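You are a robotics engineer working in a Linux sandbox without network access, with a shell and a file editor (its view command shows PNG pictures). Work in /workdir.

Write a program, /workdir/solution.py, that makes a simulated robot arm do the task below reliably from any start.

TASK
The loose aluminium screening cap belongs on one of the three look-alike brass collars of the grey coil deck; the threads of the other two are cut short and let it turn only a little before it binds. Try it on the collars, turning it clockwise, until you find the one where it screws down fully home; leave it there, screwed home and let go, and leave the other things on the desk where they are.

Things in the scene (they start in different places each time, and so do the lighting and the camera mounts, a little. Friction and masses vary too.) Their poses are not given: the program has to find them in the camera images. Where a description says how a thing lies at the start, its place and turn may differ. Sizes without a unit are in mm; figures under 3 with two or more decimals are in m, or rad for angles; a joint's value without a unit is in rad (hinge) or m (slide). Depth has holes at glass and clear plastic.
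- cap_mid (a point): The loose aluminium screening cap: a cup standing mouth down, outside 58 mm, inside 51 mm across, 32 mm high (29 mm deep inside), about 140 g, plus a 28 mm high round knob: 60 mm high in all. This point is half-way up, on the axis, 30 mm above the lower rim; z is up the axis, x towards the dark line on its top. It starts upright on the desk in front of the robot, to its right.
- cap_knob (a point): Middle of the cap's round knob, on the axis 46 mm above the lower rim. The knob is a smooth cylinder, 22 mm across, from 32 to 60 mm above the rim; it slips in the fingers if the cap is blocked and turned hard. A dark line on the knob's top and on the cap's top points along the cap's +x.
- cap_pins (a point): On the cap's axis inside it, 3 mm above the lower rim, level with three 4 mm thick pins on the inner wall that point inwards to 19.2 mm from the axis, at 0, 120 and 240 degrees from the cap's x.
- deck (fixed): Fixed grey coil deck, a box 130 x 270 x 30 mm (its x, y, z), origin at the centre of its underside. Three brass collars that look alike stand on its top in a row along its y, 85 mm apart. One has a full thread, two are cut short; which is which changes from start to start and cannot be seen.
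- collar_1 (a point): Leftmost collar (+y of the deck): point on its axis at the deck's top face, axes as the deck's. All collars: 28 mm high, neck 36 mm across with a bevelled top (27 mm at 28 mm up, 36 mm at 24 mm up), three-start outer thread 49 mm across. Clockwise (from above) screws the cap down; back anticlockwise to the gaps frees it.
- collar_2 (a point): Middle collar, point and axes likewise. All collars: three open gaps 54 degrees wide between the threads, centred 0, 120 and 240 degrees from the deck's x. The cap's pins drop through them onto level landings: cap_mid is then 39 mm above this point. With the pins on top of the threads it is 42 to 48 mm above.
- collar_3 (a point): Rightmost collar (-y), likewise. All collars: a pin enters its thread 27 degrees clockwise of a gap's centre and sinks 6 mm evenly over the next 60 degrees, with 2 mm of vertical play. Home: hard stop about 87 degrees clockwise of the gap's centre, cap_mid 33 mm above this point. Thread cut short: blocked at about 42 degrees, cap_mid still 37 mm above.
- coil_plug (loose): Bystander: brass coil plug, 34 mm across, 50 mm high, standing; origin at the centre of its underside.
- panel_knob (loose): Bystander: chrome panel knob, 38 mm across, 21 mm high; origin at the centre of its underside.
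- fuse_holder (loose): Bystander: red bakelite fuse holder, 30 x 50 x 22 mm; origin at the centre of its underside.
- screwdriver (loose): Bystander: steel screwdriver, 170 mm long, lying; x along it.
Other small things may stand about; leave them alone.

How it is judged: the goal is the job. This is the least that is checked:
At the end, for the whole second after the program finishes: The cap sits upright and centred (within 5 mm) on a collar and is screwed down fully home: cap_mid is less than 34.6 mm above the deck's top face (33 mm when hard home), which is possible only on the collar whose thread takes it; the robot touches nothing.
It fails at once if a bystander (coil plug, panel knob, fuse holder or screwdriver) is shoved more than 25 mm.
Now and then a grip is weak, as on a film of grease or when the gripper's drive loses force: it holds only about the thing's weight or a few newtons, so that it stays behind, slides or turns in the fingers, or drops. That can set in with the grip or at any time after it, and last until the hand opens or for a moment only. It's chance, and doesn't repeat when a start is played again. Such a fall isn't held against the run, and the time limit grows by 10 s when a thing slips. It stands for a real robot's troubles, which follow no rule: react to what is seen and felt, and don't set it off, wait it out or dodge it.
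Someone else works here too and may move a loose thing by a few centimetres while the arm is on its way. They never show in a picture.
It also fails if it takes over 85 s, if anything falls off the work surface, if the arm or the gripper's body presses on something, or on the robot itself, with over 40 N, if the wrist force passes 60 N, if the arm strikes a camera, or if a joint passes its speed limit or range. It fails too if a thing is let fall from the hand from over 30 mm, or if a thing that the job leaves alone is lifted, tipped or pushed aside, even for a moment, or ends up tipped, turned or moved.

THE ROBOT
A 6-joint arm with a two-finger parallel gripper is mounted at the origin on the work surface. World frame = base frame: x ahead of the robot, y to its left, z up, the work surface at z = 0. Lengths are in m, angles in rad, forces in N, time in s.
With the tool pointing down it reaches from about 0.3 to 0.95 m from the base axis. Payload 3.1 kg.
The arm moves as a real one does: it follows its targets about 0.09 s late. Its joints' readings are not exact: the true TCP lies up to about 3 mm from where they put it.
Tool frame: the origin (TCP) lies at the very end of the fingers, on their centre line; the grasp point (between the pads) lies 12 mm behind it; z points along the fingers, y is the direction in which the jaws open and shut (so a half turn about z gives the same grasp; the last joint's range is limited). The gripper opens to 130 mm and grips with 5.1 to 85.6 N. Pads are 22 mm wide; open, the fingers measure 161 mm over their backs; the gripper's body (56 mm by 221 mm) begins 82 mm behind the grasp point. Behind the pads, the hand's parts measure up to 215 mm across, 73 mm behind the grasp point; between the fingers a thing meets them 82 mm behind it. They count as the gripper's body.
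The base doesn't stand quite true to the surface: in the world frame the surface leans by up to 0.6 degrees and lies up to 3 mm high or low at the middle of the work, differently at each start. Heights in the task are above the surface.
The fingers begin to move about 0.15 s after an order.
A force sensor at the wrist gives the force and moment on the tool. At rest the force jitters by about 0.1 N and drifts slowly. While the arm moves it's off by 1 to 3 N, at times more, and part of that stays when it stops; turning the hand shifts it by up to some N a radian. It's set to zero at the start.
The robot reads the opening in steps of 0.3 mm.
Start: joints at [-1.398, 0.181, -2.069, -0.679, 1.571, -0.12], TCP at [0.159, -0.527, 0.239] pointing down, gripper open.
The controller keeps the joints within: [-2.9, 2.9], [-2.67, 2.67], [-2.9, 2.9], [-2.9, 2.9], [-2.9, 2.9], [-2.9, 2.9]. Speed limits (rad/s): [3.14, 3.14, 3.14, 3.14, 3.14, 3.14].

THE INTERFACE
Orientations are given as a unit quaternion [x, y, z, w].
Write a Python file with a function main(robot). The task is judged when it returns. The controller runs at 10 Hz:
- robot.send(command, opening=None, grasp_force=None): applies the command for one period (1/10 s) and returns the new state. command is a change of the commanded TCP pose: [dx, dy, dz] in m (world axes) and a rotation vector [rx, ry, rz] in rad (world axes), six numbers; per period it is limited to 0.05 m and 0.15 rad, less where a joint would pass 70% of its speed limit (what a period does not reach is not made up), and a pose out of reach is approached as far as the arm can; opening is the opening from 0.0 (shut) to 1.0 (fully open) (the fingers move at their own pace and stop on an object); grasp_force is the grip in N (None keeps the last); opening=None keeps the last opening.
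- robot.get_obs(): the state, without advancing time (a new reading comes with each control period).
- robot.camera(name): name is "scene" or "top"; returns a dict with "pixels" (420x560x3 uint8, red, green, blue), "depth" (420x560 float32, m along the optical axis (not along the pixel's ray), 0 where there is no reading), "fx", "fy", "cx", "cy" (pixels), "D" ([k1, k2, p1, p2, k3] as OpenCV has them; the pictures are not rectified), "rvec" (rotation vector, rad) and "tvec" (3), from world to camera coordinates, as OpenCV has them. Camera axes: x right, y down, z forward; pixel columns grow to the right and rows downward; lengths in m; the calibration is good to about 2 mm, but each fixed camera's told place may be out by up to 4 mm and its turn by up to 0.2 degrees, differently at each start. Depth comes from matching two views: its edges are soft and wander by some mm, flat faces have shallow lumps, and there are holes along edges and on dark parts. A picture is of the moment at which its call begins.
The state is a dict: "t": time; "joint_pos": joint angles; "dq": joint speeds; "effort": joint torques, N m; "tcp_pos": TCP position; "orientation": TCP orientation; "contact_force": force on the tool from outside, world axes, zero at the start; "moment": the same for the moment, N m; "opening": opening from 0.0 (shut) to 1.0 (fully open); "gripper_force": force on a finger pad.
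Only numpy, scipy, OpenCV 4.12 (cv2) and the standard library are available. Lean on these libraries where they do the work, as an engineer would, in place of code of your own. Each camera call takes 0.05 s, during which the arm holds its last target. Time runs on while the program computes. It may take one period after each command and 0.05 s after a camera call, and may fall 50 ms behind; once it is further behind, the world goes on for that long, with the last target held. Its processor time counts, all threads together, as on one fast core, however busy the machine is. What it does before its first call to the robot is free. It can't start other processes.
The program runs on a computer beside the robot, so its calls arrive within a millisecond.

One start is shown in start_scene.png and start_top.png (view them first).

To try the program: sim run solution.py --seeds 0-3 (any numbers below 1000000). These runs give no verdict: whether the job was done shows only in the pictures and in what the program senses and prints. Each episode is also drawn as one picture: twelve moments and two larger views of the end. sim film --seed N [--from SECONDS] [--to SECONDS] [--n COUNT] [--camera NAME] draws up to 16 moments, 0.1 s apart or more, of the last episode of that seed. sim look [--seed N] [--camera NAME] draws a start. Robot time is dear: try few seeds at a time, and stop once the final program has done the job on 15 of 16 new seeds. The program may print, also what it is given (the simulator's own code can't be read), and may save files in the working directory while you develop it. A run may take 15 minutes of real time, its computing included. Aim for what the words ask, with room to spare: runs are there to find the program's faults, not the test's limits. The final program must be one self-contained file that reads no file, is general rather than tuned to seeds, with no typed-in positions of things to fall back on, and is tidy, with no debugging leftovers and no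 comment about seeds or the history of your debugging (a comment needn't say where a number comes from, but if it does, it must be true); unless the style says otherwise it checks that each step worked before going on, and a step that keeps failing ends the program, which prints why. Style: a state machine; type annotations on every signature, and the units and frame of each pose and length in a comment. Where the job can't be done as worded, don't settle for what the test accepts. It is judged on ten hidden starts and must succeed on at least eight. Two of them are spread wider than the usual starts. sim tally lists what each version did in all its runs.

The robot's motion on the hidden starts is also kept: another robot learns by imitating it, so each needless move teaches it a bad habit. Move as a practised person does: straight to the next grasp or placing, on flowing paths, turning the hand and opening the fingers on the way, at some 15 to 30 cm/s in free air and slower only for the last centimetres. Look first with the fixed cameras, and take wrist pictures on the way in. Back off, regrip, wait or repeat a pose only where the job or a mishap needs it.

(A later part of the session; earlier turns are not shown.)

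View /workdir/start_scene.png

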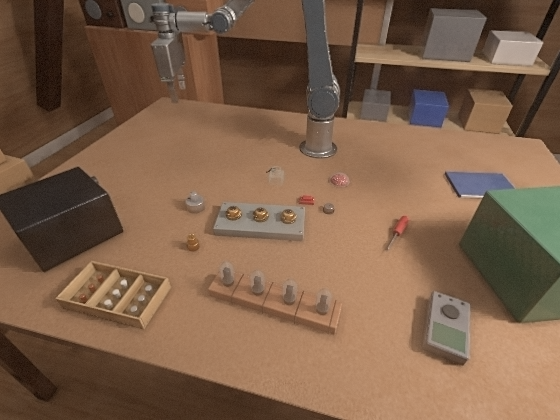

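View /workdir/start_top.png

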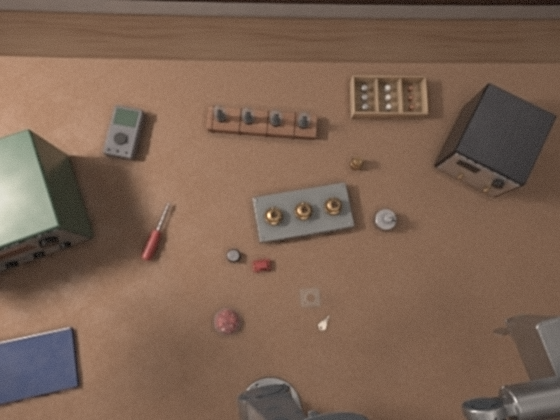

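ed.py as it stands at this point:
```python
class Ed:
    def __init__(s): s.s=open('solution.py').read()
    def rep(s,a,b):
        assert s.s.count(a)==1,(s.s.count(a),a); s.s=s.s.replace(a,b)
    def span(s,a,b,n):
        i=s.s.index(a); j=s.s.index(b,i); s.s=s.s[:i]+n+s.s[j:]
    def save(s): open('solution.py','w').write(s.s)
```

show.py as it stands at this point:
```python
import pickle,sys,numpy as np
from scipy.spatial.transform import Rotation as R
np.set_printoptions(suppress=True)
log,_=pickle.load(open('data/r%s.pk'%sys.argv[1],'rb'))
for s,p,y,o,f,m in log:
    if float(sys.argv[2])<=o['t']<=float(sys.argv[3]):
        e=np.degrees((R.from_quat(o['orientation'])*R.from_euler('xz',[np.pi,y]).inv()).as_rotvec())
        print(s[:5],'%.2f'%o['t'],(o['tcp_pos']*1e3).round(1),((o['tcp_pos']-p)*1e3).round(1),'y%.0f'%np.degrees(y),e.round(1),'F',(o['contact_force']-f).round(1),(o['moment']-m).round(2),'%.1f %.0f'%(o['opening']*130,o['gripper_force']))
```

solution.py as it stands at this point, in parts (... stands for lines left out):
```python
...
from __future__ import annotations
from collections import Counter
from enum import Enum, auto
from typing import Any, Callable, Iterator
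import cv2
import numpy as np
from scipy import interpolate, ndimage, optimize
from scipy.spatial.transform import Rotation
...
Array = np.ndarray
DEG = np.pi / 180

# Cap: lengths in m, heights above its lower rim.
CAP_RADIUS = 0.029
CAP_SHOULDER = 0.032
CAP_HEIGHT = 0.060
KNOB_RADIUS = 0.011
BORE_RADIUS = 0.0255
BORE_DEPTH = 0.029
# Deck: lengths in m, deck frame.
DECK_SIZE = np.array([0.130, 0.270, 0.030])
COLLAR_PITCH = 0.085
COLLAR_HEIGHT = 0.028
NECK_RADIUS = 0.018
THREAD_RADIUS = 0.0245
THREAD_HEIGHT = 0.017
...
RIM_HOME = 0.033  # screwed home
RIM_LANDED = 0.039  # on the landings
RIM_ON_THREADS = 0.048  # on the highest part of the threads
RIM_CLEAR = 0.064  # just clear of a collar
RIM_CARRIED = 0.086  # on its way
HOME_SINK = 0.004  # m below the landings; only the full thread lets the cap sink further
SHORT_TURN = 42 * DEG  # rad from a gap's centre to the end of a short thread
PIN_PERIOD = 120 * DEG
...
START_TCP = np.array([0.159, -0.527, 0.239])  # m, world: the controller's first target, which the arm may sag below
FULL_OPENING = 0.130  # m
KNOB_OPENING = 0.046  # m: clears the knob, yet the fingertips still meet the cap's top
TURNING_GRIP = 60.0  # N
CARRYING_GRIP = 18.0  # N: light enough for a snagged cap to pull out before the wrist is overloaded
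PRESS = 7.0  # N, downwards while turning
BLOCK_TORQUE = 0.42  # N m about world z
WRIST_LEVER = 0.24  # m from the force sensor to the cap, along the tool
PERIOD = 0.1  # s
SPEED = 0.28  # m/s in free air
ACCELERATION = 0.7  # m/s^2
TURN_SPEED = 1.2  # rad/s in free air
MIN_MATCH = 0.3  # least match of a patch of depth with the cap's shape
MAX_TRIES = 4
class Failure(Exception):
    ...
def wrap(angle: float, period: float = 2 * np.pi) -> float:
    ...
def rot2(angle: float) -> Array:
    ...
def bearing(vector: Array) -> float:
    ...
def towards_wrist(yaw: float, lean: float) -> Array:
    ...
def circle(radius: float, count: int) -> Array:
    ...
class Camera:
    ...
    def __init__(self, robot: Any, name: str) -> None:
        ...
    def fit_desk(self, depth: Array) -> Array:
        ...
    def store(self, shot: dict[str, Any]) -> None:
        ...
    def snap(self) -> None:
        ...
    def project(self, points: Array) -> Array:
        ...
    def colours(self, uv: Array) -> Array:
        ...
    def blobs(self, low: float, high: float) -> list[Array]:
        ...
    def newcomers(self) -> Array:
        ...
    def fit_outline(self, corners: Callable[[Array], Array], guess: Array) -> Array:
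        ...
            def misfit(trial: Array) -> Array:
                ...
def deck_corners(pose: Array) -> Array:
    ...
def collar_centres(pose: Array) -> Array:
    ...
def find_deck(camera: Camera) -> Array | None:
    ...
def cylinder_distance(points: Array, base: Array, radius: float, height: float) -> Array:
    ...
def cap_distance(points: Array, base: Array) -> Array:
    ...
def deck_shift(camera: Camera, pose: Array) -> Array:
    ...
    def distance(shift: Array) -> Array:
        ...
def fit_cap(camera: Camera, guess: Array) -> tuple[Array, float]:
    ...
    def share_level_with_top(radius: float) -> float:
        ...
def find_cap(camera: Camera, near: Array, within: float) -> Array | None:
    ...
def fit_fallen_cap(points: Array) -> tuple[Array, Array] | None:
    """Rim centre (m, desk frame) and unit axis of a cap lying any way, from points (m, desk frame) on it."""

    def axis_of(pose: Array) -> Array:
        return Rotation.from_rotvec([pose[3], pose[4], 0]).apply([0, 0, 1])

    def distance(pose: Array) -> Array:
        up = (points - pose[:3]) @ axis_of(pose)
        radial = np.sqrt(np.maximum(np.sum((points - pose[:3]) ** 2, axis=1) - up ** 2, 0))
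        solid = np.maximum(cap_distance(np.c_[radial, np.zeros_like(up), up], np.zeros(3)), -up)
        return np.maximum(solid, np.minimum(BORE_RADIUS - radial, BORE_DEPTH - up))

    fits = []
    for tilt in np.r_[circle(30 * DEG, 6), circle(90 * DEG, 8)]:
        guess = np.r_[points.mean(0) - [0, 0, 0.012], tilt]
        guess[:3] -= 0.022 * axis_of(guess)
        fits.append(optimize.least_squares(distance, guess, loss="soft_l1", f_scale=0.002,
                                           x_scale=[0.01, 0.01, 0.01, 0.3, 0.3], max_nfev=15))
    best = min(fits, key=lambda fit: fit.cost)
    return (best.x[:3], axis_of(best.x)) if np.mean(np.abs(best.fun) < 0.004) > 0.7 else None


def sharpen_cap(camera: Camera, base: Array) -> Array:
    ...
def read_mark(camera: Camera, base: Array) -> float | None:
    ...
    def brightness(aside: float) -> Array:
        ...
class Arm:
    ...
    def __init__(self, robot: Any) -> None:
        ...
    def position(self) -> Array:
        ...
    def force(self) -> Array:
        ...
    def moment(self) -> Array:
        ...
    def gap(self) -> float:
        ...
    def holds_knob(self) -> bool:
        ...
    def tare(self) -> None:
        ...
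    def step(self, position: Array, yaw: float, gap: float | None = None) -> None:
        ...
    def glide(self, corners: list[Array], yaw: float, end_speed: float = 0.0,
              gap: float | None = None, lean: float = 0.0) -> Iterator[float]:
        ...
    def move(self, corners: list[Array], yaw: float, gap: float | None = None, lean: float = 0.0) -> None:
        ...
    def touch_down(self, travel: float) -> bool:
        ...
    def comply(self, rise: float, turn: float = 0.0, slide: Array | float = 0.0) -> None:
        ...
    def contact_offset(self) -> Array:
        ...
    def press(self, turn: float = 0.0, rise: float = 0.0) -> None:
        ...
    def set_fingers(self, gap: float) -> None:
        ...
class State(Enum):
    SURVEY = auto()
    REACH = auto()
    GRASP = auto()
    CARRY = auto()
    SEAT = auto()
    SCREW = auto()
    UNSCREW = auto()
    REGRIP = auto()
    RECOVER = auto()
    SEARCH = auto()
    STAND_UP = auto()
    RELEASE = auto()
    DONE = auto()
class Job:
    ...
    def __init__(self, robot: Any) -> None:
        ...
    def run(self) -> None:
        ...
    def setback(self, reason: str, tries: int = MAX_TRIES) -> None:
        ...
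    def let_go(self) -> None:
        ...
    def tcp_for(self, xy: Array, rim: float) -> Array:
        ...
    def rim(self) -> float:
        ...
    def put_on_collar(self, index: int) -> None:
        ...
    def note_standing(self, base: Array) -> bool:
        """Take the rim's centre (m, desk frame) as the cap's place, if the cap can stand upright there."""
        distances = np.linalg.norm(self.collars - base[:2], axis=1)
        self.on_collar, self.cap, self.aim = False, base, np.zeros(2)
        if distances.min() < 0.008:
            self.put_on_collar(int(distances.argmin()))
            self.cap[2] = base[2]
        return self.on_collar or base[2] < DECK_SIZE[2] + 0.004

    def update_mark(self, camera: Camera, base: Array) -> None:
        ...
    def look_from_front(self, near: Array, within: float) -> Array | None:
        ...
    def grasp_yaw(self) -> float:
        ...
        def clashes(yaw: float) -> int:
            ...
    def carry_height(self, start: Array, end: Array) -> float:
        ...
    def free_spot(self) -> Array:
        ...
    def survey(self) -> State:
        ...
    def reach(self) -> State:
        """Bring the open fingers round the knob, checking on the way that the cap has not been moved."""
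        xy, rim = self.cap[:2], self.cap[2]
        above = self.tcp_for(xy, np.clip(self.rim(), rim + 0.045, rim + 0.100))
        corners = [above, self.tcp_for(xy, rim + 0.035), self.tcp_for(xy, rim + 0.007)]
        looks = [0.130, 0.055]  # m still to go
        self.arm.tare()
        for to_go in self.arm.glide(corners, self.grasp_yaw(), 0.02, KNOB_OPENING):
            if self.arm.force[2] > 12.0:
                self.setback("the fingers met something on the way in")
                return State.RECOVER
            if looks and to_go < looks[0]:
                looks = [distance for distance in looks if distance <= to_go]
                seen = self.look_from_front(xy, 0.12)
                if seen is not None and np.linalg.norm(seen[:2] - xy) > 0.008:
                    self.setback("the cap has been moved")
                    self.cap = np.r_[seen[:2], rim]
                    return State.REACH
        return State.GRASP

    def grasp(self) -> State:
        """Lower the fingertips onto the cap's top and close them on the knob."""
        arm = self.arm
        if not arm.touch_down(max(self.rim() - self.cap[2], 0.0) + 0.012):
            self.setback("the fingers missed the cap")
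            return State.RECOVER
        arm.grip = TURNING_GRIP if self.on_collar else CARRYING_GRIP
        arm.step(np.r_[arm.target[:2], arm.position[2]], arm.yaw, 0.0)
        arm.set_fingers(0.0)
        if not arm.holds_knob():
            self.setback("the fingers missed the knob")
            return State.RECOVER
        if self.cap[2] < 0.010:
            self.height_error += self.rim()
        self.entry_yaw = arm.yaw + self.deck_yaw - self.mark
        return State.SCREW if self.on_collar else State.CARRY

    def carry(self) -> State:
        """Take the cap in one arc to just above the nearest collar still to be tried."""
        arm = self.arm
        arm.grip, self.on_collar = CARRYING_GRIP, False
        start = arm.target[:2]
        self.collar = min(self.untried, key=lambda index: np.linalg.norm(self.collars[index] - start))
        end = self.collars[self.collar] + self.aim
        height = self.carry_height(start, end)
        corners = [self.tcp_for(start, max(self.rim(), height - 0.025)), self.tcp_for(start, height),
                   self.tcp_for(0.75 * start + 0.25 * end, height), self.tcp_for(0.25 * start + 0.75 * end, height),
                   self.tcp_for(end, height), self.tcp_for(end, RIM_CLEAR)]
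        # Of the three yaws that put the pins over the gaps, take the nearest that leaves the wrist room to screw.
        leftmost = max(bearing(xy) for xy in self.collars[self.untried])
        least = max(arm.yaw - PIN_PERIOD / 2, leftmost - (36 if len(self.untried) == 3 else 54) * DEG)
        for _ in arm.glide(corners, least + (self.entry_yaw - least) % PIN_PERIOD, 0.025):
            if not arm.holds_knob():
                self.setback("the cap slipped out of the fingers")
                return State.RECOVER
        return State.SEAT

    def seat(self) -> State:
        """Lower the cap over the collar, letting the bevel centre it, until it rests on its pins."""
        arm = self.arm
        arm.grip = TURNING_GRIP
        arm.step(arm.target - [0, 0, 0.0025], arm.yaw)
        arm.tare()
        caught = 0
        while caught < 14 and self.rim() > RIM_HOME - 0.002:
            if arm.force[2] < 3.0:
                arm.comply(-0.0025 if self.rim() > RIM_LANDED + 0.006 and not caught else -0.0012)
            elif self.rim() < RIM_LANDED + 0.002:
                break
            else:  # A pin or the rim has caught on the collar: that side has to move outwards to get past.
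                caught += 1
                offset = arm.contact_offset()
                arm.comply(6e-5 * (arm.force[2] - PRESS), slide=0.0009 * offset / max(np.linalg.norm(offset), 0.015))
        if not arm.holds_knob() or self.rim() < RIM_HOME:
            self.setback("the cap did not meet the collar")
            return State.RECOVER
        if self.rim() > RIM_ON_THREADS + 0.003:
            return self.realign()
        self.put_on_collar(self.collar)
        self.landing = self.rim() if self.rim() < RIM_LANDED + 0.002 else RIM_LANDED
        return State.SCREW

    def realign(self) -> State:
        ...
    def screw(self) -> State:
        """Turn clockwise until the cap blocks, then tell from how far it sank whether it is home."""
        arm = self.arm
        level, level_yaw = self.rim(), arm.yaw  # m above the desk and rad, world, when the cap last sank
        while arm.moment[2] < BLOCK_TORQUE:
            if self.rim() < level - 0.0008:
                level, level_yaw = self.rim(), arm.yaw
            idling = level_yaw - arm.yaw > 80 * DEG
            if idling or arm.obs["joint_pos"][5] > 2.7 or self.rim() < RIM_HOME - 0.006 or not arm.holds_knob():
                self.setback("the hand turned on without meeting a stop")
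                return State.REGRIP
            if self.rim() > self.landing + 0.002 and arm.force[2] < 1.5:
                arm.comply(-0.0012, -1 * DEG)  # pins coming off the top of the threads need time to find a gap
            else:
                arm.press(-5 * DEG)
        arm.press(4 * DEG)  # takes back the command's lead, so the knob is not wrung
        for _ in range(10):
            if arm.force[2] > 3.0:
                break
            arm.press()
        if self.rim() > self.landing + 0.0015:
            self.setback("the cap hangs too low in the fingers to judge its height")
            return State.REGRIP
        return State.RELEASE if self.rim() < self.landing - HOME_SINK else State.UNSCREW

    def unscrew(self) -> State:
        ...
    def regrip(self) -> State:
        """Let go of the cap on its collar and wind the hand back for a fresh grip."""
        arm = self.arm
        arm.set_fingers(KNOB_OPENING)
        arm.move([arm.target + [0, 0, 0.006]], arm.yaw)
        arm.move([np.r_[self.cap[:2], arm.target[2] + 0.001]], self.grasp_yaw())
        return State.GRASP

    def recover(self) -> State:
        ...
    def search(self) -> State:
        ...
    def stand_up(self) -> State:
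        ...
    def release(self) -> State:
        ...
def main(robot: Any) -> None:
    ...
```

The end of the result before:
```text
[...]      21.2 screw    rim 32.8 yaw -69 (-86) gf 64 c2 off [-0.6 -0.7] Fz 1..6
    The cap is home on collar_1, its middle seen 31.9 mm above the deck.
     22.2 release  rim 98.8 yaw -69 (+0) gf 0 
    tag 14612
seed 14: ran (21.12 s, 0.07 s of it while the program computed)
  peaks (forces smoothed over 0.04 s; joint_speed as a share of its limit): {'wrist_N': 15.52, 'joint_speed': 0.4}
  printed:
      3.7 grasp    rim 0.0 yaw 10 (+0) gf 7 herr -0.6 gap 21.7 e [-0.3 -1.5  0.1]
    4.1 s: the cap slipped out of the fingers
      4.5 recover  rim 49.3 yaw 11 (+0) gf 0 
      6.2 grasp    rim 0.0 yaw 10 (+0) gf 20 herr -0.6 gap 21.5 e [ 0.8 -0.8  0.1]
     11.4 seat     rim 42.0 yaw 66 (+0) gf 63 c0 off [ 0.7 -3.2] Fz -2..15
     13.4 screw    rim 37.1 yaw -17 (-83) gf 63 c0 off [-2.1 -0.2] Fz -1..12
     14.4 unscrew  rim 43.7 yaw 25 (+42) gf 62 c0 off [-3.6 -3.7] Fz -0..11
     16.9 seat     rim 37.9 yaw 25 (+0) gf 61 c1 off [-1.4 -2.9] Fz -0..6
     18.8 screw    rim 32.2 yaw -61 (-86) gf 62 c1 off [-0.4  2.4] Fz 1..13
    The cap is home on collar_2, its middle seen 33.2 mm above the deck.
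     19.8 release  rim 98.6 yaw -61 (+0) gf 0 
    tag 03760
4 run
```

```bash
cd /workdir; python - <<'E'
from ed import Ed
e=Ed()
e.span("        solid = np.maximum","\n    fits = []","        return np.maximum(cap_distance(np.c_[radial, np.zeros_like(up), up], np.zeros(3)), -up)\n")
e.rep("BORE_RADIUS = 0.0255\nBORE_DEPTH = 0.029\n","")
e.rep("or base[2] < DECK_SIZE[2] + 0.004","or min(abs(base[2]), abs(base[2] - DECK_SIZE[2])) < 0.005")
e.rep("< 0.004) > 0.7 else","< 0.004) > 0.6 else")
e.save()
E
python show.py 03760 3.3 4.6; python show.py 17257 5.1 8.0
```

```text
grasp 3.38 [ 439.5 -383.8   33.6] [ 0.3 -0.5 -0.1] y10 [-0.4  0.1 -0.3] F [-3.3  1.3  9.3] [ 0.03  0.64 -0.05] 45.9 4
grasp 3.48 [ 439.4 -384.1   33.8] [ 0.2 -0.9  0.1] y10 [-0.3 -0.  -0.4] F [-0.3  0.7 10.8] [-0.09 -0.08 -0.01] 39.4 6
grasp 3.58 [ 438.9 -384.8   33.8] [-0.3 -1.5  0.1] y10 [-0.4  0.  -0.4] F [-0.5 -0.4  9.2] [0.09 0.05 0.  ] 21.5 21
grasp 3.67 [ 438.9 -384.8   33.8] [-0.3 -1.5  0.1] y10 [-0.4  0.  -0.4] F [-0.9 -0.  10.8] [0.03 0.01 0.01] 21.7 7
carry 3.77 [ 438.4 -384.5   34. ] [-0.8 -1.2 -3.1] y10 [-0.3  0.1 -0.4] F [ 0.7 -1.   1.7] [-0.23 -0.13  0.03] 22.3 1
carry 3.88 [ 437.2 -382.7   37. ] [-2.   0.5 -9.9] y10 [ 0.   0.3 -0.4] F [-0.  -0.2 -0.9] [-0.16 -0.04  0.  ] 21.7 2
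carry 3.98 [ 436.7 -381.8   47.9] [ -2.6   1.5 -15.4] y11 [ 0.1  0.4 -0.5] F [-0.4  0.2  0.1] [-0.07 -0.02  0.01] 21.7 3
carry 4.08 [ 437.  -381.7   65.3] [ -2.2   1.5 -18.8] y11 [ 0.1  0.3 -0.8] F [ 0.5  0.3 -1.2] [-0.01 -0.02 -0.  ] 13.1 0
recov 4.17 [ 438.8 -383.    81.6] [-0.5  0.3 -3.1] y11 [-0.2  0.  -0.3] F [-0.3 -1.   3. ] [-0.09 -0.05  0.01] 1.6 0
recov 4.28 [ 439.2 -380.8   82.9] [-0.   2.5 -1.8] y11 [ 0.1  0.1 -0. ] F [-0.6  0.6  0.6] [ 0.   -0.01  0.02] 7.0 0
recov 4.38 [ 439.1 -380.9   82.9] [-0.1  2.3 -1.8] y11 [ 0.1  0.1 -0. ] F [-0.2  0.3  0.1] [-0.04 -0.01  0.01] 33.0 0
recov 4.47 [ 439.2 -381.3   83.1] [-0.   1.9 -1.6] y11 [0.1 0.1 0. ] F [-0.3  0.1  0.2] [-0.01 -0.02 -0.  ] 44.5 0
carry 5.12 [ 558.7 -196.4   99.5] [-1.8  2.5  3.2] y-38 [0.2 0.1 0.2] F [ 0.9 -1.5 -2.6] [0.01 0.04 0.03] 21.5 19
seat 5.22 [ 560.2 -197.7   95.3] [-0.2  1.2  1.5] y-38 [0.1 0.  0.1] F [ 1.2 -1.6 -2.1] [-0.    0.01  0.02] 20.9 60
seat 5.33 [ 561.  -199.3   93.4] [ 0.6 -0.4  2.1] y-38 [ 0.  -0.1 -0. ] F [ 0.2 -0.5  0.7] [-0.03 -0.02  0.01] 20.9 60
seat 5.42 [ 560.4 -200.9   91. ] [-0.1 -1.9  2.2] y-38 [-0.3  0.  -0. ] F [-0.3 -0.8  0.5] [-0.1   0.08  0.01] 20.9 60
seat 5.53 [ 560.7 -200.2   88.6] [ 0.3 -1.2  2.3] y-38 [-0.1 -0.1 -0.1] F [-1.4 -0.1  6. ] [0.14 0.26 0.03] 20.9 62
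seat 5.62 [ 561.9 -200.2   88.2] [ 1.1 -2.1  2. ] y-38 [-0.2 -0.3 -0. ] F [-2.1  0.3 12.2] [ 0.28  0.59 -0.01] 20.9 65
seat 5.72 [ 562.1 -200.1   88.4] [ 1.9 -2.9  1.9] y-38 [-0.3 -0.3 -0. ] F [-0.8 -0.2 12.5] [ 0.14  0.32 -0.01] 20.9 64
seat 5.83 [ 561.9 -199.9   88.4] [ 2.4 -3.4  1.5] y-38 [-0.4 -0.3 -0. ] F [ 0.3 -1.5 13.4] [-0.18  0.07 -0.  ] 20.9 64
seat 5.92 [ 560.6 -198.2   87.2] [ 1.6 -2.4 -0. ] y-38 [-0.3 -0.2  0. ] F [-1.7  0.6  3.2] [0.18 0.38 0.  ] 20.9 62
seat 6.03 [ 559.1 -196.3   85.8] [-0.1 -1.2 -1.2] y-38 [-0.1 -0.   0. ] F [-0.2  0.2  1.1] [-0.01 -0.    0.01] 20.9 60
seat 6.12 [ 558.7 -196.1   85.6] [-0.5 -1.  -0.2] y-38 [-0.2  0.1  0. ] F [-0.2 -0.8  1.9] [-0.16  0.03  0.01] 20.9 60
seat 6.22 [ 558.6 -195.9   85.5] [-0.6 -0.8  0.9] y-38 [-0.2  0.1  0. ] F [-0.8 -1.4  2.8] [-0.37  0.12  0.02] 20.9 60
seat 6.33 [ 559.  -195.9   85.1] [-0.2 -0.7  1.7] y-38 [-0.2 -0.   0. ] F [-2.  -1.4  6.2] [-0.35  0.47  0.01] 20.9 61
seat 6.42 [ 559.4 -195.7   84.4] [ 0.2 -0.3  1. ] y-38 [-0.1 -0.1  0.3] F [-1.4 -0.9  6.7] [-0.25  0.37  0.03] 20.9 62
seat 6.53 [ 559.  -195.9   83.8] [ 0.2 -0.2  0.4] y-38 [-0.2 -0.  -0. ] F [-3.  -4.5  6.6] [-1.08  0.79 -0.01] 20.9 62
seat 6.62 [ 558.5 -195.9   83.4] [0.7 0.5 0.1] y-38 [-0.1 -0.  -0. ] F [-1.3 -5.   4.3] [-1.24  0.26  0.02] 20.9 61
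seat 6.72 [ 558.  -196.1   83.1] [-0.3  1.6 -0. ] y-38 [-0.1 -0.   0. ] F [-2.8 -2.5  6. ] [-0.62  0.68 -0.02] 20.9 62
seat 6.83 [ 557.6 -196.4   82.5] [-0.3  1.8 -0.6] y-38 [-0.   0.   0.1] F [-5.7 -0.3  6.6] [-0.09  1.4  -0.04] 20.9 64
seat 6.92 [ 556.7 -196.6   81.8] [-0.   1.7 -1.2] y-38 [0.1 0.1 0.5] F [-3.9 -2.2  1.4] [-0.46  0.94 -0.  ] 20.9 62
seat 7.03 [ 555.6 -196.9   81.3] [-0.6  1.6 -0.6] y-38 [0.1 0.2 0.4] F [-6.4  0.2  6.4] [0.04 1.61 0.04] 20.9 64
seat 7.12 [ 555.2 -197.    81.1] [ 0.7  1.7 -0.7] y-38 [0.1 0.1 0.3] F [-4.6  1.1  8. ] [0.28 1.22 0.01] 20.9 65
seat 7.22 [ 554.7 -197.1   81. ] [ 1.8  1.6 -0.9] y-38 [ 0.1 -0.   0.4] F [-1.3  0.6  8.2] [0.09 0.47 0.02] 20.9 63
seat 7.33 [ 554.2 -197.1   81. ] [ 2.3  1.8 -1. ] y-38 [ 0.1 -0.1  0.4] F [ 1.  -0.4  7.4] [-0.18 -0.14  0.02] 20.9 62
screw 7.42 [ 552.2 -196.8   79.8] [ 0.3  2.1 -2.2] y-43 [0.2 0.1 3.7] F [-1.6  0.4 -0.6] [0.04 0.11 0.02] 20.9 61
screw 7.53 [ 551.7 -197.    79.6] [-0.2  1.9 -1.2] y-44 [0.2 0.1 1.5] F [-0.1 -0.5  0.4] [ 0.01 -0.01 -0.01] 20.9 61
screw 7.62 [ 551.8 -197.1   79.4] [-0.1  1.8 -0.2] y-45 [0.2 0.  1. ] F [-0.3 -0.1  0.7] [-0.01 -0.01  0.01] 20.9 61
screw 7.72 [ 551.9 -197.5   78.6] [-0.   1.4  0.2] y-46 [ 0.1 -0.   0.9] F [-0.  -0.6  0.7] [-0.03  0.01  0.  ] 20.9 61
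screw 7.83 [ 551.8 -197.9   77.5] [-0.1  1.   0.3] y-47 [ 0.1 -0.   0.9] F [ 0.  -0.5  0.4] [-0.02  0.01  0.  ] 20.9 61
screw 7.92 [ 551.8 -198.    76.4] [-0.1  0.9  0.4] y-48 [ 0.1 -0.   0.9] F [-0.1 -0.4  0.4] [-0.01  0.01  0.01] 20.9 61
```

```bash
cd /workdir; python - <<'E'
from ed import Ed
e=Ed()
e.rep("caught < 14","caught < 18")
e.rep("    def tare(",'''    def grip_is_weak(self) -> bool:
        """Whether the pads press far less hard than they were told to."""
        return self.obs["gripper_force"] < 0.45 * self.grip

    def tare(''')
e.rep("        arm.grip, self.on_collar = CARRYING_GRIP, False\n        start = arm.target[:2]\n","        lifted_from, start, was_on_collar = arm.target, arm.target[:2], self.on_collar\n        arm.grip, self.on_collar = CARRYING_GRIP, False\n")
e.rep('''                return State.RECOVER
        return State.SEAT
''','''                return State.RECOVER
            if arm.grip_is_weak() and np.linalg.norm(arm.target[:2] - start) < 0.002:
                self.setback("the grip went weak")
                arm.step(arm.target, arm.yaw)
                arm.move([lifted_from], lifted_yaw)
                self.on_collar = was_on_collar
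                return State.REGRIP
        self.collar = collar
        return State.SEAT
''')
e.rep("        lifted_from, start, was_on_collar = arm.target, arm.target[:2], self.on_collar\n","        lifted_from, lifted_yaw, was_on_collar = arm.target, arm.yaw, self.on_collar  # m and rad, world\n        start = lifted_from[:2]\n")
e.rep("        self.collar = min(self.untried,","        collar = min(self.untried,")
e.rep("        end = self.collars[self.collar] + self.aim\n","        end = self.collars[collar] + self.aim  # m, world xy\n")
e.rep("            idling = level_yaw",'''            if arm.grip_is_weak():
                self.setback("the grip went weak")
                return State.REGRIP
            idling = level_yaw''')
e.rep('''        if self.cap[2] < 0.010:
''','''        if arm.grip_is_weak():
            self.setback("the grip went weak")
            return State.REGRIP
        if self.cap[2] < 0.010:  # on the desk, where the height of the cap's top is known
''')
e.rep('"""Let go of the cap on its collar and wind the hand back for a fresh grip."""','"""Let go of the cap where it rests and wind the hand back for a fresh grip."""')
e.rep('''        arm.move([np.r_[self.cap[:2], arm.target[2] + 0.001]], self.grasp_yaw())
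''','''        if arm.yaw < self.grasp_yaw() - 10 * DEG:
            arm.move([np.r_[self.cap[:2], arm.target[2] + 0.001]], self.grasp_yaw())
''')
e.save()
E
awk 'length>120{print FILENAME": "FNR}' solution.py; sed -n '/^class Arm/,$p' solution.py
```

```text
class Arm:
    """The arm. A pose is the TCP's position (m, world), the yaw of the tool's x (rad, world) and a lean.

    The lean (rad) is about the jaws' axis, the wrist going towards the yaw's direction; at zero the tool points down.
    """

    def __init__(self, robot: Any) -> None:
        self.robot = robot
        self.obs = robot.get_obs()
        self.target = START_TCP.copy()  # m, world, as commanded
        self.yaw = float(Rotation.from_quat(self.obs["orientation"]).as_euler("xyz")[2])  # rad, world, as commanded
        self.lean = 0.0  # rad, as commanded
        self.attitude = Rotation.from_euler("xz", [np.pi, self.yaw])  # world, as commanded
        self.grip = CARRYING_GRIP  # N, as commanded
        self.speed = 0.0  # m/s, as commanded
        self.force_zero, self.moment_zero = np.zeros(3), np.zeros(3)

    @property
    def position(self) -> Array:
        """Measured TCP position (m, world)."""
        return np.array(self.obs["tcp_pos"], float)

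    @property
    def force(self) -> Array:
        """Force on the tool since the last tare (N, world)."""
        return self.obs["contact_force"] - self.force_zero

    @property
    def moment(self) -> Array:
        """Moment on the tool since the last tare (N m, world)."""
        return self.obs["moment"] - self.moment_zero

    @property
    def gap(self) -> float:
        """Distance between the pads (m)."""
        return self.obs["opening"] * FULL_OPENING

    def holds_knob(self) -> bool:
        """Whether the fingers have stopped on something as thick as the knob."""
        return abs(self.gap - 2 * KNOB_RADIUS) < 0.004

    def grip_is_weak(self) -> bool:
        """Whether the pads press far less hard than they were told to."""
        return self.obs["gripper_force"] < 0.45 * self.grip

    def tare(self) -> None:
        """Take the present force and moment as zero."""
        self.force_zero, self.moment_zero = np.array(self.obs["contact_force"]), np.array(self.obs["moment"])

    def step(self, position: Array, yaw: float, gap: float | None = None) -> None:
        """Command a position (m, world) and yaw (rad) at the present lean, and if given a gap (m), for one period."""
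        attitude = Rotation.from_euler("xyz", [np.pi, self.lean, yaw])
        command = np.r_[position - self.target, (attitude * self.attitude.inv()).as_rotvec()]
        opening = None if gap is None else gap / FULL_OPENING
        self.obs = self.robot.send(command, opening=opening, grasp_force=self.grip)
        self.speed = float(np.linalg.norm(command[:3])) / PERIOD
        self.target, self.attitude, self.yaw = np.array(position, float), attitude, yaw
        if np.linalg.norm(self.position - self.target) > 0.05:
            raise Failure("the arm is not following its commands")

    def glide(self, corners: list[Array], yaw: float, end_speed: float = 0.0,
              gap: float | None = None, lean: float = 0.0) -> Iterator[float]:
        """Move along a curve that rounds the corners (m, world) and ends on the last, turning to yaw (rad).

        Yields the length still to go (m) after each period; end_speed is in m/s, gap in m and lean in rad.
        """
        control = np.array([self.target, *corners])
        degree = min(2, len(corners))
        knots = np.r_[np.zeros(degree), np.linspace(0, 1, len(control) - degree + 1), np.ones(degree)]
        path = interpolate.BSpline(knots, control, degree)(np.linspace(0, 1, 200))
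        chords = np.diff(path, axis=0)
        lengths = np.linalg.norm(chords, axis=1) + 1e-9
        run = np.r_[0, np.cumsum(lengths)]
        bend = np.r_[0, np.linalg.norm(np.diff(chords / lengths[:, None], axis=0), axis=1) / lengths[1:], 0]
        swing = np.array([yaw - self.yaw, lean - self.lean])
        eased = (1 - np.cos(np.pi * run / run[-1])) / 2
        angles = [self.yaw, self.lean] + np.outer(eased, swing)
        turning = np.linalg.norm(swing * [1, 2]) * np.gradient(eased, run)  # rad/m; leaning also swings the wrist
        limit = np.minimum(np.minimum(np.sqrt(ACCELERATION / (bend + 1e-6)), TURN_SPEED / (turning + 1e-6)), SPEED)
        limit[0], limit[-1] = self.speed, end_speed
        speed = np.sqrt((limit ** 2 + 2 * ACCELERATION * np.abs(run[:, None] - run)).min(1))
        times = np.r_[0, np.cumsum(2 * lengths / (speed[:-1] + speed[1:]))]
        ticks = np.linspace(0, times[-1], int(np.ceil(times[-1] / PERIOD)) + 1)[1:]
        samples = interpolate.interp1d(times, np.c_[path, angles, run], axis=0)(ticks)
        for *position, heading, self.lean, done in samples:
            self.step(np.array(position), heading, gap)
            yield run[-1] - done

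    def move(self, corners: list[Array], yaw: float, gap: float | None = None, lean: float = 0.0) -> None:
        """Glide to the last of the corners (m, world), the yaw and the lean (rad), and stop there; gap is in m."""
        for _ in self.glide(corners, yaw, gap=gap, lean=lean):
            pass

    def touch_down(self, travel: float) -> bool:
        """Sink slowly until something bears on the tool; False if nothing does within the travel (m)."""
        floor = self.target[2] - travel
        self.step(self.target - [0, 0, 0.0015], self.yaw)
        self.tare()
        while self.force[2] < 3.5:
            if self.target[2] < floor:
                return False
            self.step(self.target - [0, 0, 0.0012], self.yaw)
        return True

    def comply(self, rise: float, turn: float = 0.0, slide: Array | float = 0.0) -> None:
        """Rise (m), turn (rad) and slide (m, world xy) for one period while giving way to side loads.

        These are read from the moment, which turning the hand upsets far less than the force.
        """
        side = np.array([-self.moment[1], self.moment[0]]) / WRIST_LEVER  # N, world
        side -= np.clip(side, -0.6, 0.6)
        self.step(self.target + np.r_[slide + np.clip(1.5e-4 * side, -0.001, 0.001), rise], self.yaw + turn)

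    def contact_offset(self) -> Array:
        """Where the cap is being held up (m, world xy, from the tool's axis); needs a few newtons of pressing."""
        return (np.array([-self.moment[1], self.moment[0]]) - WRIST_LEVER * self.force[:2]) / self.force[2]

    def press(self, turn: float = 0.0, rise: float = 0.0) -> None:
        """Keep the cap pressed down for one period while turning (rad); rise (m) is what the thread should give."""
        slack = 0.0003 if self.force[2] < 2.0 else 0.0
        self.comply(rise - slack + float(np.clip(6e-5 * (self.force[2] - PRESS), -0.001, 0.002)), turn)

    def set_fingers(self, gap: float) -> None:
        """Move the fingers towards a gap (m) and return once they have got there or stopped on something."""
        for count in range(12):
            before = self.gap
            self.step(self.target, self.yaw, gap)
            if abs(self.gap - gap) < 0.010 or (count >= 2 and abs(self.gap - before) < 0.0005):
                return


class State(Enum):
    SURVEY = auto()
    REACH = auto()
    GRASP = auto()
    CARRY = auto()
    SEAT = auto()
    SCREW = auto()
    UNSCREW = auto()
    REGRIP = auto()
    RECOVER = auto()
    SEARCH = auto()
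    STAND_UP = auto()
    RELEASE = auto()
    DONE = auto()


class Job:
    """The state machine: each state is a method that returns the next state."""

    def __init__(self, robot: Any) -> None:
        self.top, self.scene = Camera(robot, "top"), Camera(robot, "scene")
        self.arm = Arm(robot)
        self.plane = (self.top.plane + self.scene.plane) / 2  # desk z = a x + b y + c (m, world)
        self.split = np.zeros(3)  # m, world: the scene camera sees things this far off, the top one minus this
        self.collars = np.zeros((3, 2))  # m, world xy
        self.deck_yaw = 0.0  # rad, world
        self.untried = [0, 1, 2]  # collars not yet known to be short
        self.collar = 0  # the one being tried
        self.clutter = np.zeros((0, 3))  # m, desk frame: points on everything but the cap
        self.cap = np.zeros(3)  # m, desk frame: centre of the rim where the cap last stood
        self.axis = np.array([0.0, 0.0, 1.0])  # world: unit axis of the cap where it fell
        self.mark = 0.0  # rad, world: yaw of the cap's line where it last stood
        self.on_collar = False
        self.entry_yaw = 0.0  # rad, world: hand yaw at which the held cap's pins are over the gaps
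        self.aim = np.zeros(2)  # m, world: from a collar to where the TCP centres the held cap on it
        self.height_error = 0.0  # m: reckoned minus true height of the fingertips above the desk
        self.landing = RIM_LANDED  # m above the desk: the rim's reckoned height on this collar's landings
        self.setbacks: Counter[str] = Counter()

    def run(self) -> None:
        """Step through the states until the job is done."""
        handlers = {State.SURVEY: self.survey, State.REACH: self.reach, State.GRASP: self.grasp,
                    State.CARRY: self.carry, State.SEAT: self.seat, State.SCREW: self.screw,
                    State.UNSCREW: self.unscrew, State.REGRIP: self.regrip, State.RECOVER: self.recover,
                    State.SEARCH: self.search, State.STAND_UP: self.stand_up, State.RELEASE: self.release}
        state = State.SURVEY
        try:
            while state is not State.DONE:
                state = handlers[state]()
        except Failure as failure:
            print(f"Giving up: {failure}.")
            if self.on_collar and self.arm.holds_knob():
                self.let_go()

    def setback(self, reason: str, tries: int = MAX_TRIES) -> None:
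        """Note that a step failed, and give up once it has done so that many times."""
        self.setbacks[reason] += 1
        print(f"{self.arm.obs['t']:.1f} s: {reason}")
        if self.setbacks[reason] >= tries:
            raise Failure(f"{reason}, {tries} times")

    def let_go(self) -> None:
        """Open the fingers and lift them clear of the cap."""
        self.arm.set_fingers(KNOB_OPENING)
        self.arm.move([self.arm.target + [0, 0, 0.070]], self.arm.yaw)

    def tcp_for(self, xy: Array, rim: float) -> Array:
        """TCP position (m, world) that holds the cap at xy (m, world) with its rim that high (m) above the desk."""
        return np.r_[xy, self.plane @ np.r_[xy, 1] + rim + CAP_SHOULDER + self.height_error]

    def rim(self) -> float:
        """Height (m) above the desk of the rim of a cap whose top is at the fingertips."""
        position = self.arm.position
        return float(position[2] - self.tcp_for(position[:2], 0.0)[2])

    def put_on_collar(self, index: int) -> None:
        """Note that the cap now rests on that collar."""
        self.on_collar, self.collar, self.landing = True, index, RIM_LANDED
        self.cap = np.r_[self.collars[index], RIM_LANDED]

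    def note_standing(self, base: Array) -> bool:
        """Take the rim's centre (m, desk frame) as the cap's place, if the cap can stand upright there."""
        distances = np.linalg.norm(self.collars - base[:2], axis=1)
        self.on_collar, self.cap, self.aim = False, base, np.zeros(2)
        if distances.min() < 0.008:
            self.put_on_collar(int(distances.argmin()))
            self.cap[2] = base[2]
        return self.on_collar or min(abs(base[2]), abs(base[2] - DECK_SIZE[2])) < 0.005

    def update_mark(self, camera: Camera, base: Array) -> None:
        """Read the line of the cap whose rim this camera sees at base (m, desk frame); keep the old if unclear."""
        mark = read_mark(camera, base)
        if mark is not None:
            self.mark = mark

    def look_from_front(self, near: Array, within: float) -> Array | None:
        """The rim's centre (m, desk frame) in a new scene picture, searching round an xy (m, world)."""
        self.scene.snap()
        base = find_cap(self.scene, near, within)
        return None if base is None else base - self.split

    def grasp_yaw(self) -> float:
        """Hand yaw (rad, world) that clears the clutter and shows the scene camera the knob between the fingers."""
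        facing = bearing(self.scene.origin - self.cap)
        around = self.clutter[np.linalg.norm(self.clutter[:, :2] - self.cap[:2], axis=1) < 0.14] - self.cap

        def clashes(yaw: float) -> int:
            across, along = np.abs(around[:, :2] @ rot2(yaw)).T
            fingers = (across < 0.020) & (along < 0.050) & (around[:, 2] > CAP_SHOULDER - 0.005)
            body = (across < 0.043) & (along < 0.125) & (around[:, 2] > CAP_SHOULDER + 0.070)
            return int(np.sum(fingers | body)) // 4

        return min((facing + turn * DEG for turn in (-25, 0, -45, 25, 45, -70, -90)), key=clashes)

    def carry_height(self, start: Array, end: Array) -> float:
        """Height (m) above the desk at which the rim clears all between two xy (m, world)."""
        way, offsets = end - start, self.clutter[:, :2] - start
        share = np.clip(offsets @ way / (way @ way + 1e-9), 0, 1)
        below = self.clutter[np.linalg.norm(offsets - share[:, None] * way, axis=1) < 0.05, 2]
        return max(RIM_CARRIED, float(below.max(initial=0.0)) + 0.015)

    def free_spot(self) -> Array:
        """An empty xy (m, world) on the desk near the cap, with room beyond it for a leaning hand."""
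        outwards = circle(1.0, 72)
        outwards = outwards[outwards[:, 0] > 0.5]
        for outward in sorted(outwards, key=lambda direction: -direction @ self.cap[:2]):
            along, across = (self.clutter[:, :2] @ rot2(bearing(outward)) - [0.46, 0.0]).T
            under_cap = np.hypot(along, across) < 0.065
            under_hand = (along > 0) & (along < 0.40) & (np.abs(across) < 0.13)
            if not np.any(under_cap | (under_hand & (self.clutter[:, 2] > 0.035 + 0.35 * along))):
                return 0.46 * outward
        raise Failure("there is no room to stand the cap up")

    def survey(self) -> State:
        """Find the deck and the cap before the arm hides them."""
        deck, base = find_deck(self.top), find_cap(self.top, np.zeros(2), 0.95)
        if deck is None or base is None:
            self.setback("the deck or the cap was not seen")
            self.top.snap()
            return State.SURVEY
        self.split = np.r_[deck_shift(self.scene, deck) / 2, 0]
        base = sharpen_cap(self.top, base)
        self.cap = base + self.split
        self.update_mark(self.top, base)
        self.collars, self.deck_yaw = collar_centres(deck) + self.split[:2], float(deck[2])
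        points = self.top.points[(self.top.points[..., 2] > 0.02) & (self.top.points[..., 2] < 0.22)] + self.split
        self.clutter = points[np.linalg.norm(points[:, :2] - self.cap[:2], axis=1) > CAP_RADIUS + 0.008]
        return State.REACH

    def reach(self) -> State:
        """Bring the open fingers round the knob, checking on the way that the cap has not been moved."""
        xy, rim = self.cap[:2], self.cap[2]
        above = self.tcp_for(xy, np.clip(self.rim(), rim + 0.045, rim + 0.100))
        corners = [above, self.tcp_for(xy, rim + 0.035), self.tcp_for(xy, rim + 0.007)]
        looks = [0.130, 0.055]  # m still to go
        self.arm.tare()
        for to_go in self.arm.glide(corners, self.grasp_yaw(), 0.02, KNOB_OPENING):
            if self.arm.force[2] > 12.0:
                self.setback("the fingers met something on the way in")
                return State.RECOVER
            if looks and to_go < looks[0]:
                looks = [distance for distance in looks if distance <= to_go]
                seen = self.look_from_front(xy, 0.12)
                if seen is not None and np.linalg.norm(seen[:2] - xy) > 0.008:
                    self.setback("the cap has been moved")
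                    self.cap = np.r_[seen[:2], rim]
                    return State.REACH
        return State.GRASP

    def grasp(self) -> State:
        """Lower the fingertips onto the cap's top and close them on the knob."""
        arm = self.arm
        if not arm.touch_down(max(self.rim() - self.cap[2], 0.0) + 0.012):
            self.setback("the fingers missed the cap")
            return State.RECOVER
        arm.grip = TURNING_GRIP if self.on_collar else CARRYING_GRIP
        arm.step(np.r_[arm.target[:2], arm.position[2]], arm.yaw, 0.0)
        arm.set_fingers(0.0)
        if not arm.holds_knob():
            self.setback("the fingers missed the knob")
            return State.RECOVER
        if arm.grip_is_weak():
            self.setback("the grip went weak")
            return State.REGRIP
        if self.cap[2] < 0.010:  # on the desk, where the height of the cap's top is known
            self.height_error += self.rim()
        self.entry_yaw = arm.yaw + self.deck_yaw - self.mark
        return State.SCREW if self.on_collar else State.CARRY

    def carry(self) -> State:
        """Take the cap in one arc to just above the nearest collar still to be tried."""
        arm = self.arm
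        lifted_from, lifted_yaw, was_on_collar = arm.target, arm.yaw, self.on_collar  # m and rad, world
        start = lifted_from[:2]
        arm.grip, self.on_collar = CARRYING_GRIP, False
        collar = min(self.untried, key=lambda index: np.linalg.norm(self.collars[index] - start))
        end = self.collars[collar] + self.aim  # m, world xy
        height = self.carry_height(start, end)
        corners = [self.tcp_for(start, max(self.rim(), height - 0.025)), self.tcp_for(start, height),
                   self.tcp_for(0.75 * start + 0.25 * end, height), self.tcp_for(0.25 * start + 0.75 * end, height),
                   self.tcp_for(end, height), self.tcp_for(end, RIM_CLEAR)]
        # Of the three yaws that put the pins over the gaps, take the nearest that leaves the wrist room to screw.
        leftmost = max(bearing(xy) for xy in self.collars[self.untried])
        least = max(arm.yaw - PIN_PERIOD / 2, leftmost - (36 if len(self.untried) == 3 else 54) * DEG)
        for _ in arm.glide(corners, least + (self.entry_yaw - least) % PIN_PERIOD, 0.025):
            if not arm.holds_knob():
                self.setback("the cap slipped out of the fingers")
                return State.RECOVER
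            if arm.grip_is_weak() and np.linalg.norm(arm.target[:2] - start) < 0.002:
                self.setback("the grip went weak")
                arm.step(arm.target, arm.yaw)
                arm.move([lifted_from], lifted_yaw)
                self.on_collar = was_on_collar
                return State.REGRIP
        self.collar = collar
        return State.SEAT

    def seat(self) -> State:
        """Lower the cap over the collar, letting the bevel centre it, until it rests on its pins."""
        arm = self.arm
        arm.grip = TURNING_GRIP
        arm.step(arm.target - [0, 0, 0.0025], arm.yaw)
        arm.tare()
        caught = 0
        while caught < 18 and self.rim() > RIM_HOME - 0.002:
            if arm.force[2] < 3.0:
                arm.comply(-0.0025 if self.rim() > RIM_LANDED + 0.006 and not caught else -0.0012)
            elif self.rim() < RIM_LANDED + 0.002:
                break
            else:  # A pin or the rim has caught on the collar: that side has to move outwards to get past.
                caught += 1
                offset = arm.contact_offset()
                arm.comply(6e-5 * (arm.force[2] - PRESS), slide=0.0009 * offset / max(np.linalg.norm(offset), 0.015))
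        if not arm.holds_knob() or self.rim() < RIM_HOME:
            self.setback("the cap did not meet the collar")
            return State.RECOVER
        if self.rim() > RIM_ON_THREADS + 0.003:
            return self.realign()
        self.put_on_collar(self.collar)
        self.landing = self.rim() if self.rim() < RIM_LANDED + 0.002 else RIM_LANDED
        return State.SCREW

    def realign(self) -> State:
        """The hand stopped too high: look whether the cap hangs low in the fingers or is off centre."""
        self.setback("the cap stopped high on the collar")
        arm, collar = self.arm, self.collars[self.collar]
        self.scene.snap()
        fits = [fit_cap(self.scene, np.r_[collar, rim] + self.split) for rim in (RIM_LANDED, self.rim())]
        base = max(fits, key=lambda fit: fit[1])[0] - self.split
        if base[2] < RIM_ON_THREADS + 0.002:
            self.put_on_collar(self.collar)
            return State.REGRIP
        end = arm.position[:2] + np.clip(collar - base[:2], -0.008, 0.008)
        self.aim = end - collar
        height = max(RIM_CLEAR, self.rim() + 0.007)
        arm.move([self.tcp_for(arm.target[:2], height), self.tcp_for(end, height)], arm.yaw)
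        return State.SEAT

    def screw(self) -> State:
        """Turn clockwise until the cap blocks, then tell from how far it sank whether it is home."""
        arm = self.arm
        level, level_yaw = self.rim(), arm.yaw  # m above the desk and rad, world, when the cap last sank
        while arm.moment[2] < BLOCK_TORQUE:
            if self.rim() < level - 0.0008:
                level, level_yaw = self.rim(), arm.yaw
            if arm.grip_is_weak():
                self.setback("the grip went weak")
                return State.REGRIP
            idling = level_yaw - arm.yaw > 80 * DEG
            if idling or arm.obs["joint_pos"][5] > 2.7 or self.rim() < RIM_HOME - 0.006 or not arm.holds_knob():
                self.setback("the hand turned on without meeting a stop")
                return State.REGRIP
            if self.rim() > self.landing + 0.002 and arm.force[2] < 1.5:
                arm.comply(-0.0012, -1 * DEG)  # pins coming off the top of the threads need time to find a gap
            else:
                arm.press(-5 * DEG)
        arm.press(4 * DEG)  # takes back the command's lead, so the knob is not wrung
        for _ in range(10):
            if arm.force[2] > 3.0:
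                break
            arm.press()
        if self.rim() > self.landing + 0.0015:
            self.setback("the cap hangs too low in the fingers to judge its height")
            return State.REGRIP
        return State.RELEASE if self.rim() < self.landing - HOME_SINK else State.UNSCREW

    def unscrew(self) -> State:
        """Turn back from the end of a short thread to the gaps and feel that the cap lifts free."""
        arm = self.arm
        for count in range(6):
            arm.press(SHORT_TURN / 6, 0.0008 if count < 3 else 0.0)
        seated, seated_xy = self.rim(), arm.position[:2]
        while self.rim() < seated + 0.005:
            arm.comply(0.002)
            if arm.force[2] < -8.0:
                self.setback("the pins were still in the thread")
                arm.step(self.tcp_for(arm.target[:2], seated), arm.yaw)
                return State.REGRIP
        self.entry_yaw, self.aim = arm.yaw, seated_xy - self.collars[self.collar]
        self.untried = [index for index in self.untried if index != self.collar]
        if not self.untried:
            self.setback("no collar took the cap home")
            self.untried = [index for index in range(3) if index != self.collar]
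        return State.CARRY

    def regrip(self) -> State:
        """Let go of the cap where it rests and wind the hand back for a fresh grip."""
        arm = self.arm
        arm.set_fingers(KNOB_OPENING)
        arm.move([arm.target + [0, 0, 0.006]], arm.yaw)
        if arm.yaw < self.grasp_yaw() - 10 * DEG:
            arm.move([np.r_[self.cap[:2], arm.target[2] + 0.001]], self.grasp_yaw())
        return State.GRASP

    def recover(self) -> State:
        """Open the hand clear of the cap and look for it from the front."""
        arm = self.arm
        here = arm.target[:2]
        arm.move([self.tcp_for(here, max(self.rim() + 0.010, self.cap[2] + 0.050))], arm.yaw, KNOB_OPENING)
        arm.set_fingers(KNOB_OPENING)
        stood, seen = self.cap, self.look_from_front(here, 0.3)
        if seen is None or not self.note_standing(seen):
            return State.SEARCH
        if np.linalg.norm(seen[:2] - stood[:2]) > 0.008:
            self.update_mark(self.scene, seen + self.split)
        return State.REACH

    def search(self) -> State:
        """Draw the arm back and find how the fallen cap lies, from what is new in both cameras' pictures."""
        arm = self.arm
        aside = self.tcp_for(rot2(-60 * DEG) @ [0.48, 0.0], 0.18)  # to the right, out of the top camera's way
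        if np.linalg.norm(aside - arm.target) > 0.01:
            arm.move([self.tcp_for(arm.target[:2], 0.18), aside], arm.yaw)
        self.top.snap()
        earlier = self.top.newcomers()
        for _ in range(3):
            arm.step(arm.target, arm.yaw)
        self.top.snap()
        self.scene.snap()
        labels, count = ndimage.label(self.top.newcomers())
        pose = None
        if count:
            patch = labels == 1 + np.bincount(labels.ravel())[1:].argmax()
            if earlier[patch].mean() < 0.78:
                self.setback("the cap is still rolling", tries=20)
                return State.SEARCH
            above, front = self.top.points[patch] + self.split, self.scene.points[self.scene.newcomers()] - self.split
            pose = fit_fallen_cap(np.r_[above, front[np.linalg.norm(front - above.mean(0), axis=1) < 0.055]])
        if pose is None:
            self.setback("the cap was not found")
            return State.SEARCH
        base, self.axis = pose
        if self.axis[2] > np.cos(15 * DEG) and self.note_standing(base):
            self.update_mark(self.top, sharpen_cap(self.top, base - self.split))
            return State.REACH
        self.on_collar, self.cap = False, base
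        return State.STAND_UP

    def stand_up(self) -> State:
        """Take a tipped cap by the knob and lean the hand until the cap can be set down on its rim."""
        self.setback("the cap has tipped")
        arm = self.arm
        hold, depth = 0.052, 0.008  # m: where the knob is held above the rim, and the fingertips beyond that
        knob = self.cap + hold * self.axis  # m, desk frame
        yaw = bearing(knob) + wrap(bearing(self.axis) - bearing(knob), np.pi)
        tilt = np.arctan2(self.axis[:2] @ rot2(yaw)[:, 0], self.axis[2])  # rad, positive away from the base
        # Leaning towards the base folds the forearm down to the desk; leaning away from it uses up reach.
        radius = np.linalg.norm(knob[:2])
        lean = np.clip(tilt, -np.interp(radius, [0.42, 0.67], [0, 30 * DEG]),
                       np.interp(radius, [0.62, 0.92], [45 * DEG, 0]))
        skew = tilt - lean  # rad between the cap's axis and the fingers
        if abs(skew) > 100 * DEG:
            raise Failure("the cap lies with its knob where the fingers cannot reach it")
        back = towards_wrist(yaw, lean)
        take = self.tcp_for(knob[:2], max(knob[2], 0.018) - CAP_SHOULDER) - depth * back  # pads kept off the desk
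        for _ in arm.glide([take + 0.08 * back + [0, 0, 0.08], take + 0.07 * back, take + 0.045 * back],
                           yaw, 0.03, KNOB_OPENING, lean):
            arm.tare()
        for short in np.linspace(0.042, 0.0, 15):  # m
            arm.step(take + short * back, yaw)
            if np.linalg.norm(arm.force) > 8.0:
                break
        else:
            arm.grip = TURNING_GRIP
            arm.set_fingers(0.0)
        if arm.holds_knob():
            spot = self.free_spot()
            lean = -np.clip(skew, -58 * DEG, 58 * DEG)
            yaw = bearing(spot) + (0.0 if lean > -5 * DEG else np.copysign(140 * DEG, yaw - bearing(knob)))
            back, left = towards_wrist(yaw, lean), abs(skew + lean)  # the cap rocks upright from the tilt left
            put = self.tcp_for(spot, hold * np.cos(left) + CAP_RADIUS * np.sin(left) + 0.010 - CAP_SHOULDER)
            put -= depth * back
            height = self.tcp_for(spot, self.carry_height(take[:2], spot) + 0.05)[2]
            arm.move([np.r_[take[:2], height - 0.02], np.r_[take[:2], height], np.r_[put[:2], height],
                      np.r_[put[:2], height - 0.02], put], yaw, lean=lean)
            if not arm.touch_down(0.025):
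                self.setback("the cap did not meet the desk")
        arm.set_fingers(KNOB_OPENING)
        arm.move([arm.target + 0.04 * back, arm.target + 0.04 * back + [0, 0, 0.04]], yaw, lean=lean)
        return State.RECOVER

    def release(self) -> State:
        """Let go, lift the hand clear and see that the cap is on its collar at the height of home."""
        collar = self.collars[self.collar]
        self.let_go()
        self.scene.snap()
        base, match = fit_cap(self.scene, np.r_[collar, RIM_HOME] + self.split)
        base -= self.split
        if match < MIN_MATCH or np.linalg.norm(base[:2] - collar) > 0.008 or base[2] > RIM_HOME + 0.003:
            self.setback("the cap was not seen at home")
            return State.RECOVER
        print(f"The cap is home on collar_{3 - self.collar}, its middle seen {base[2] * 1000:.1f} mm above the deck.")
        return State.DONE


def main(robot: Any) -> None:
    """Do the job, or say why it could not be done."""
    Job(robot).run()
```

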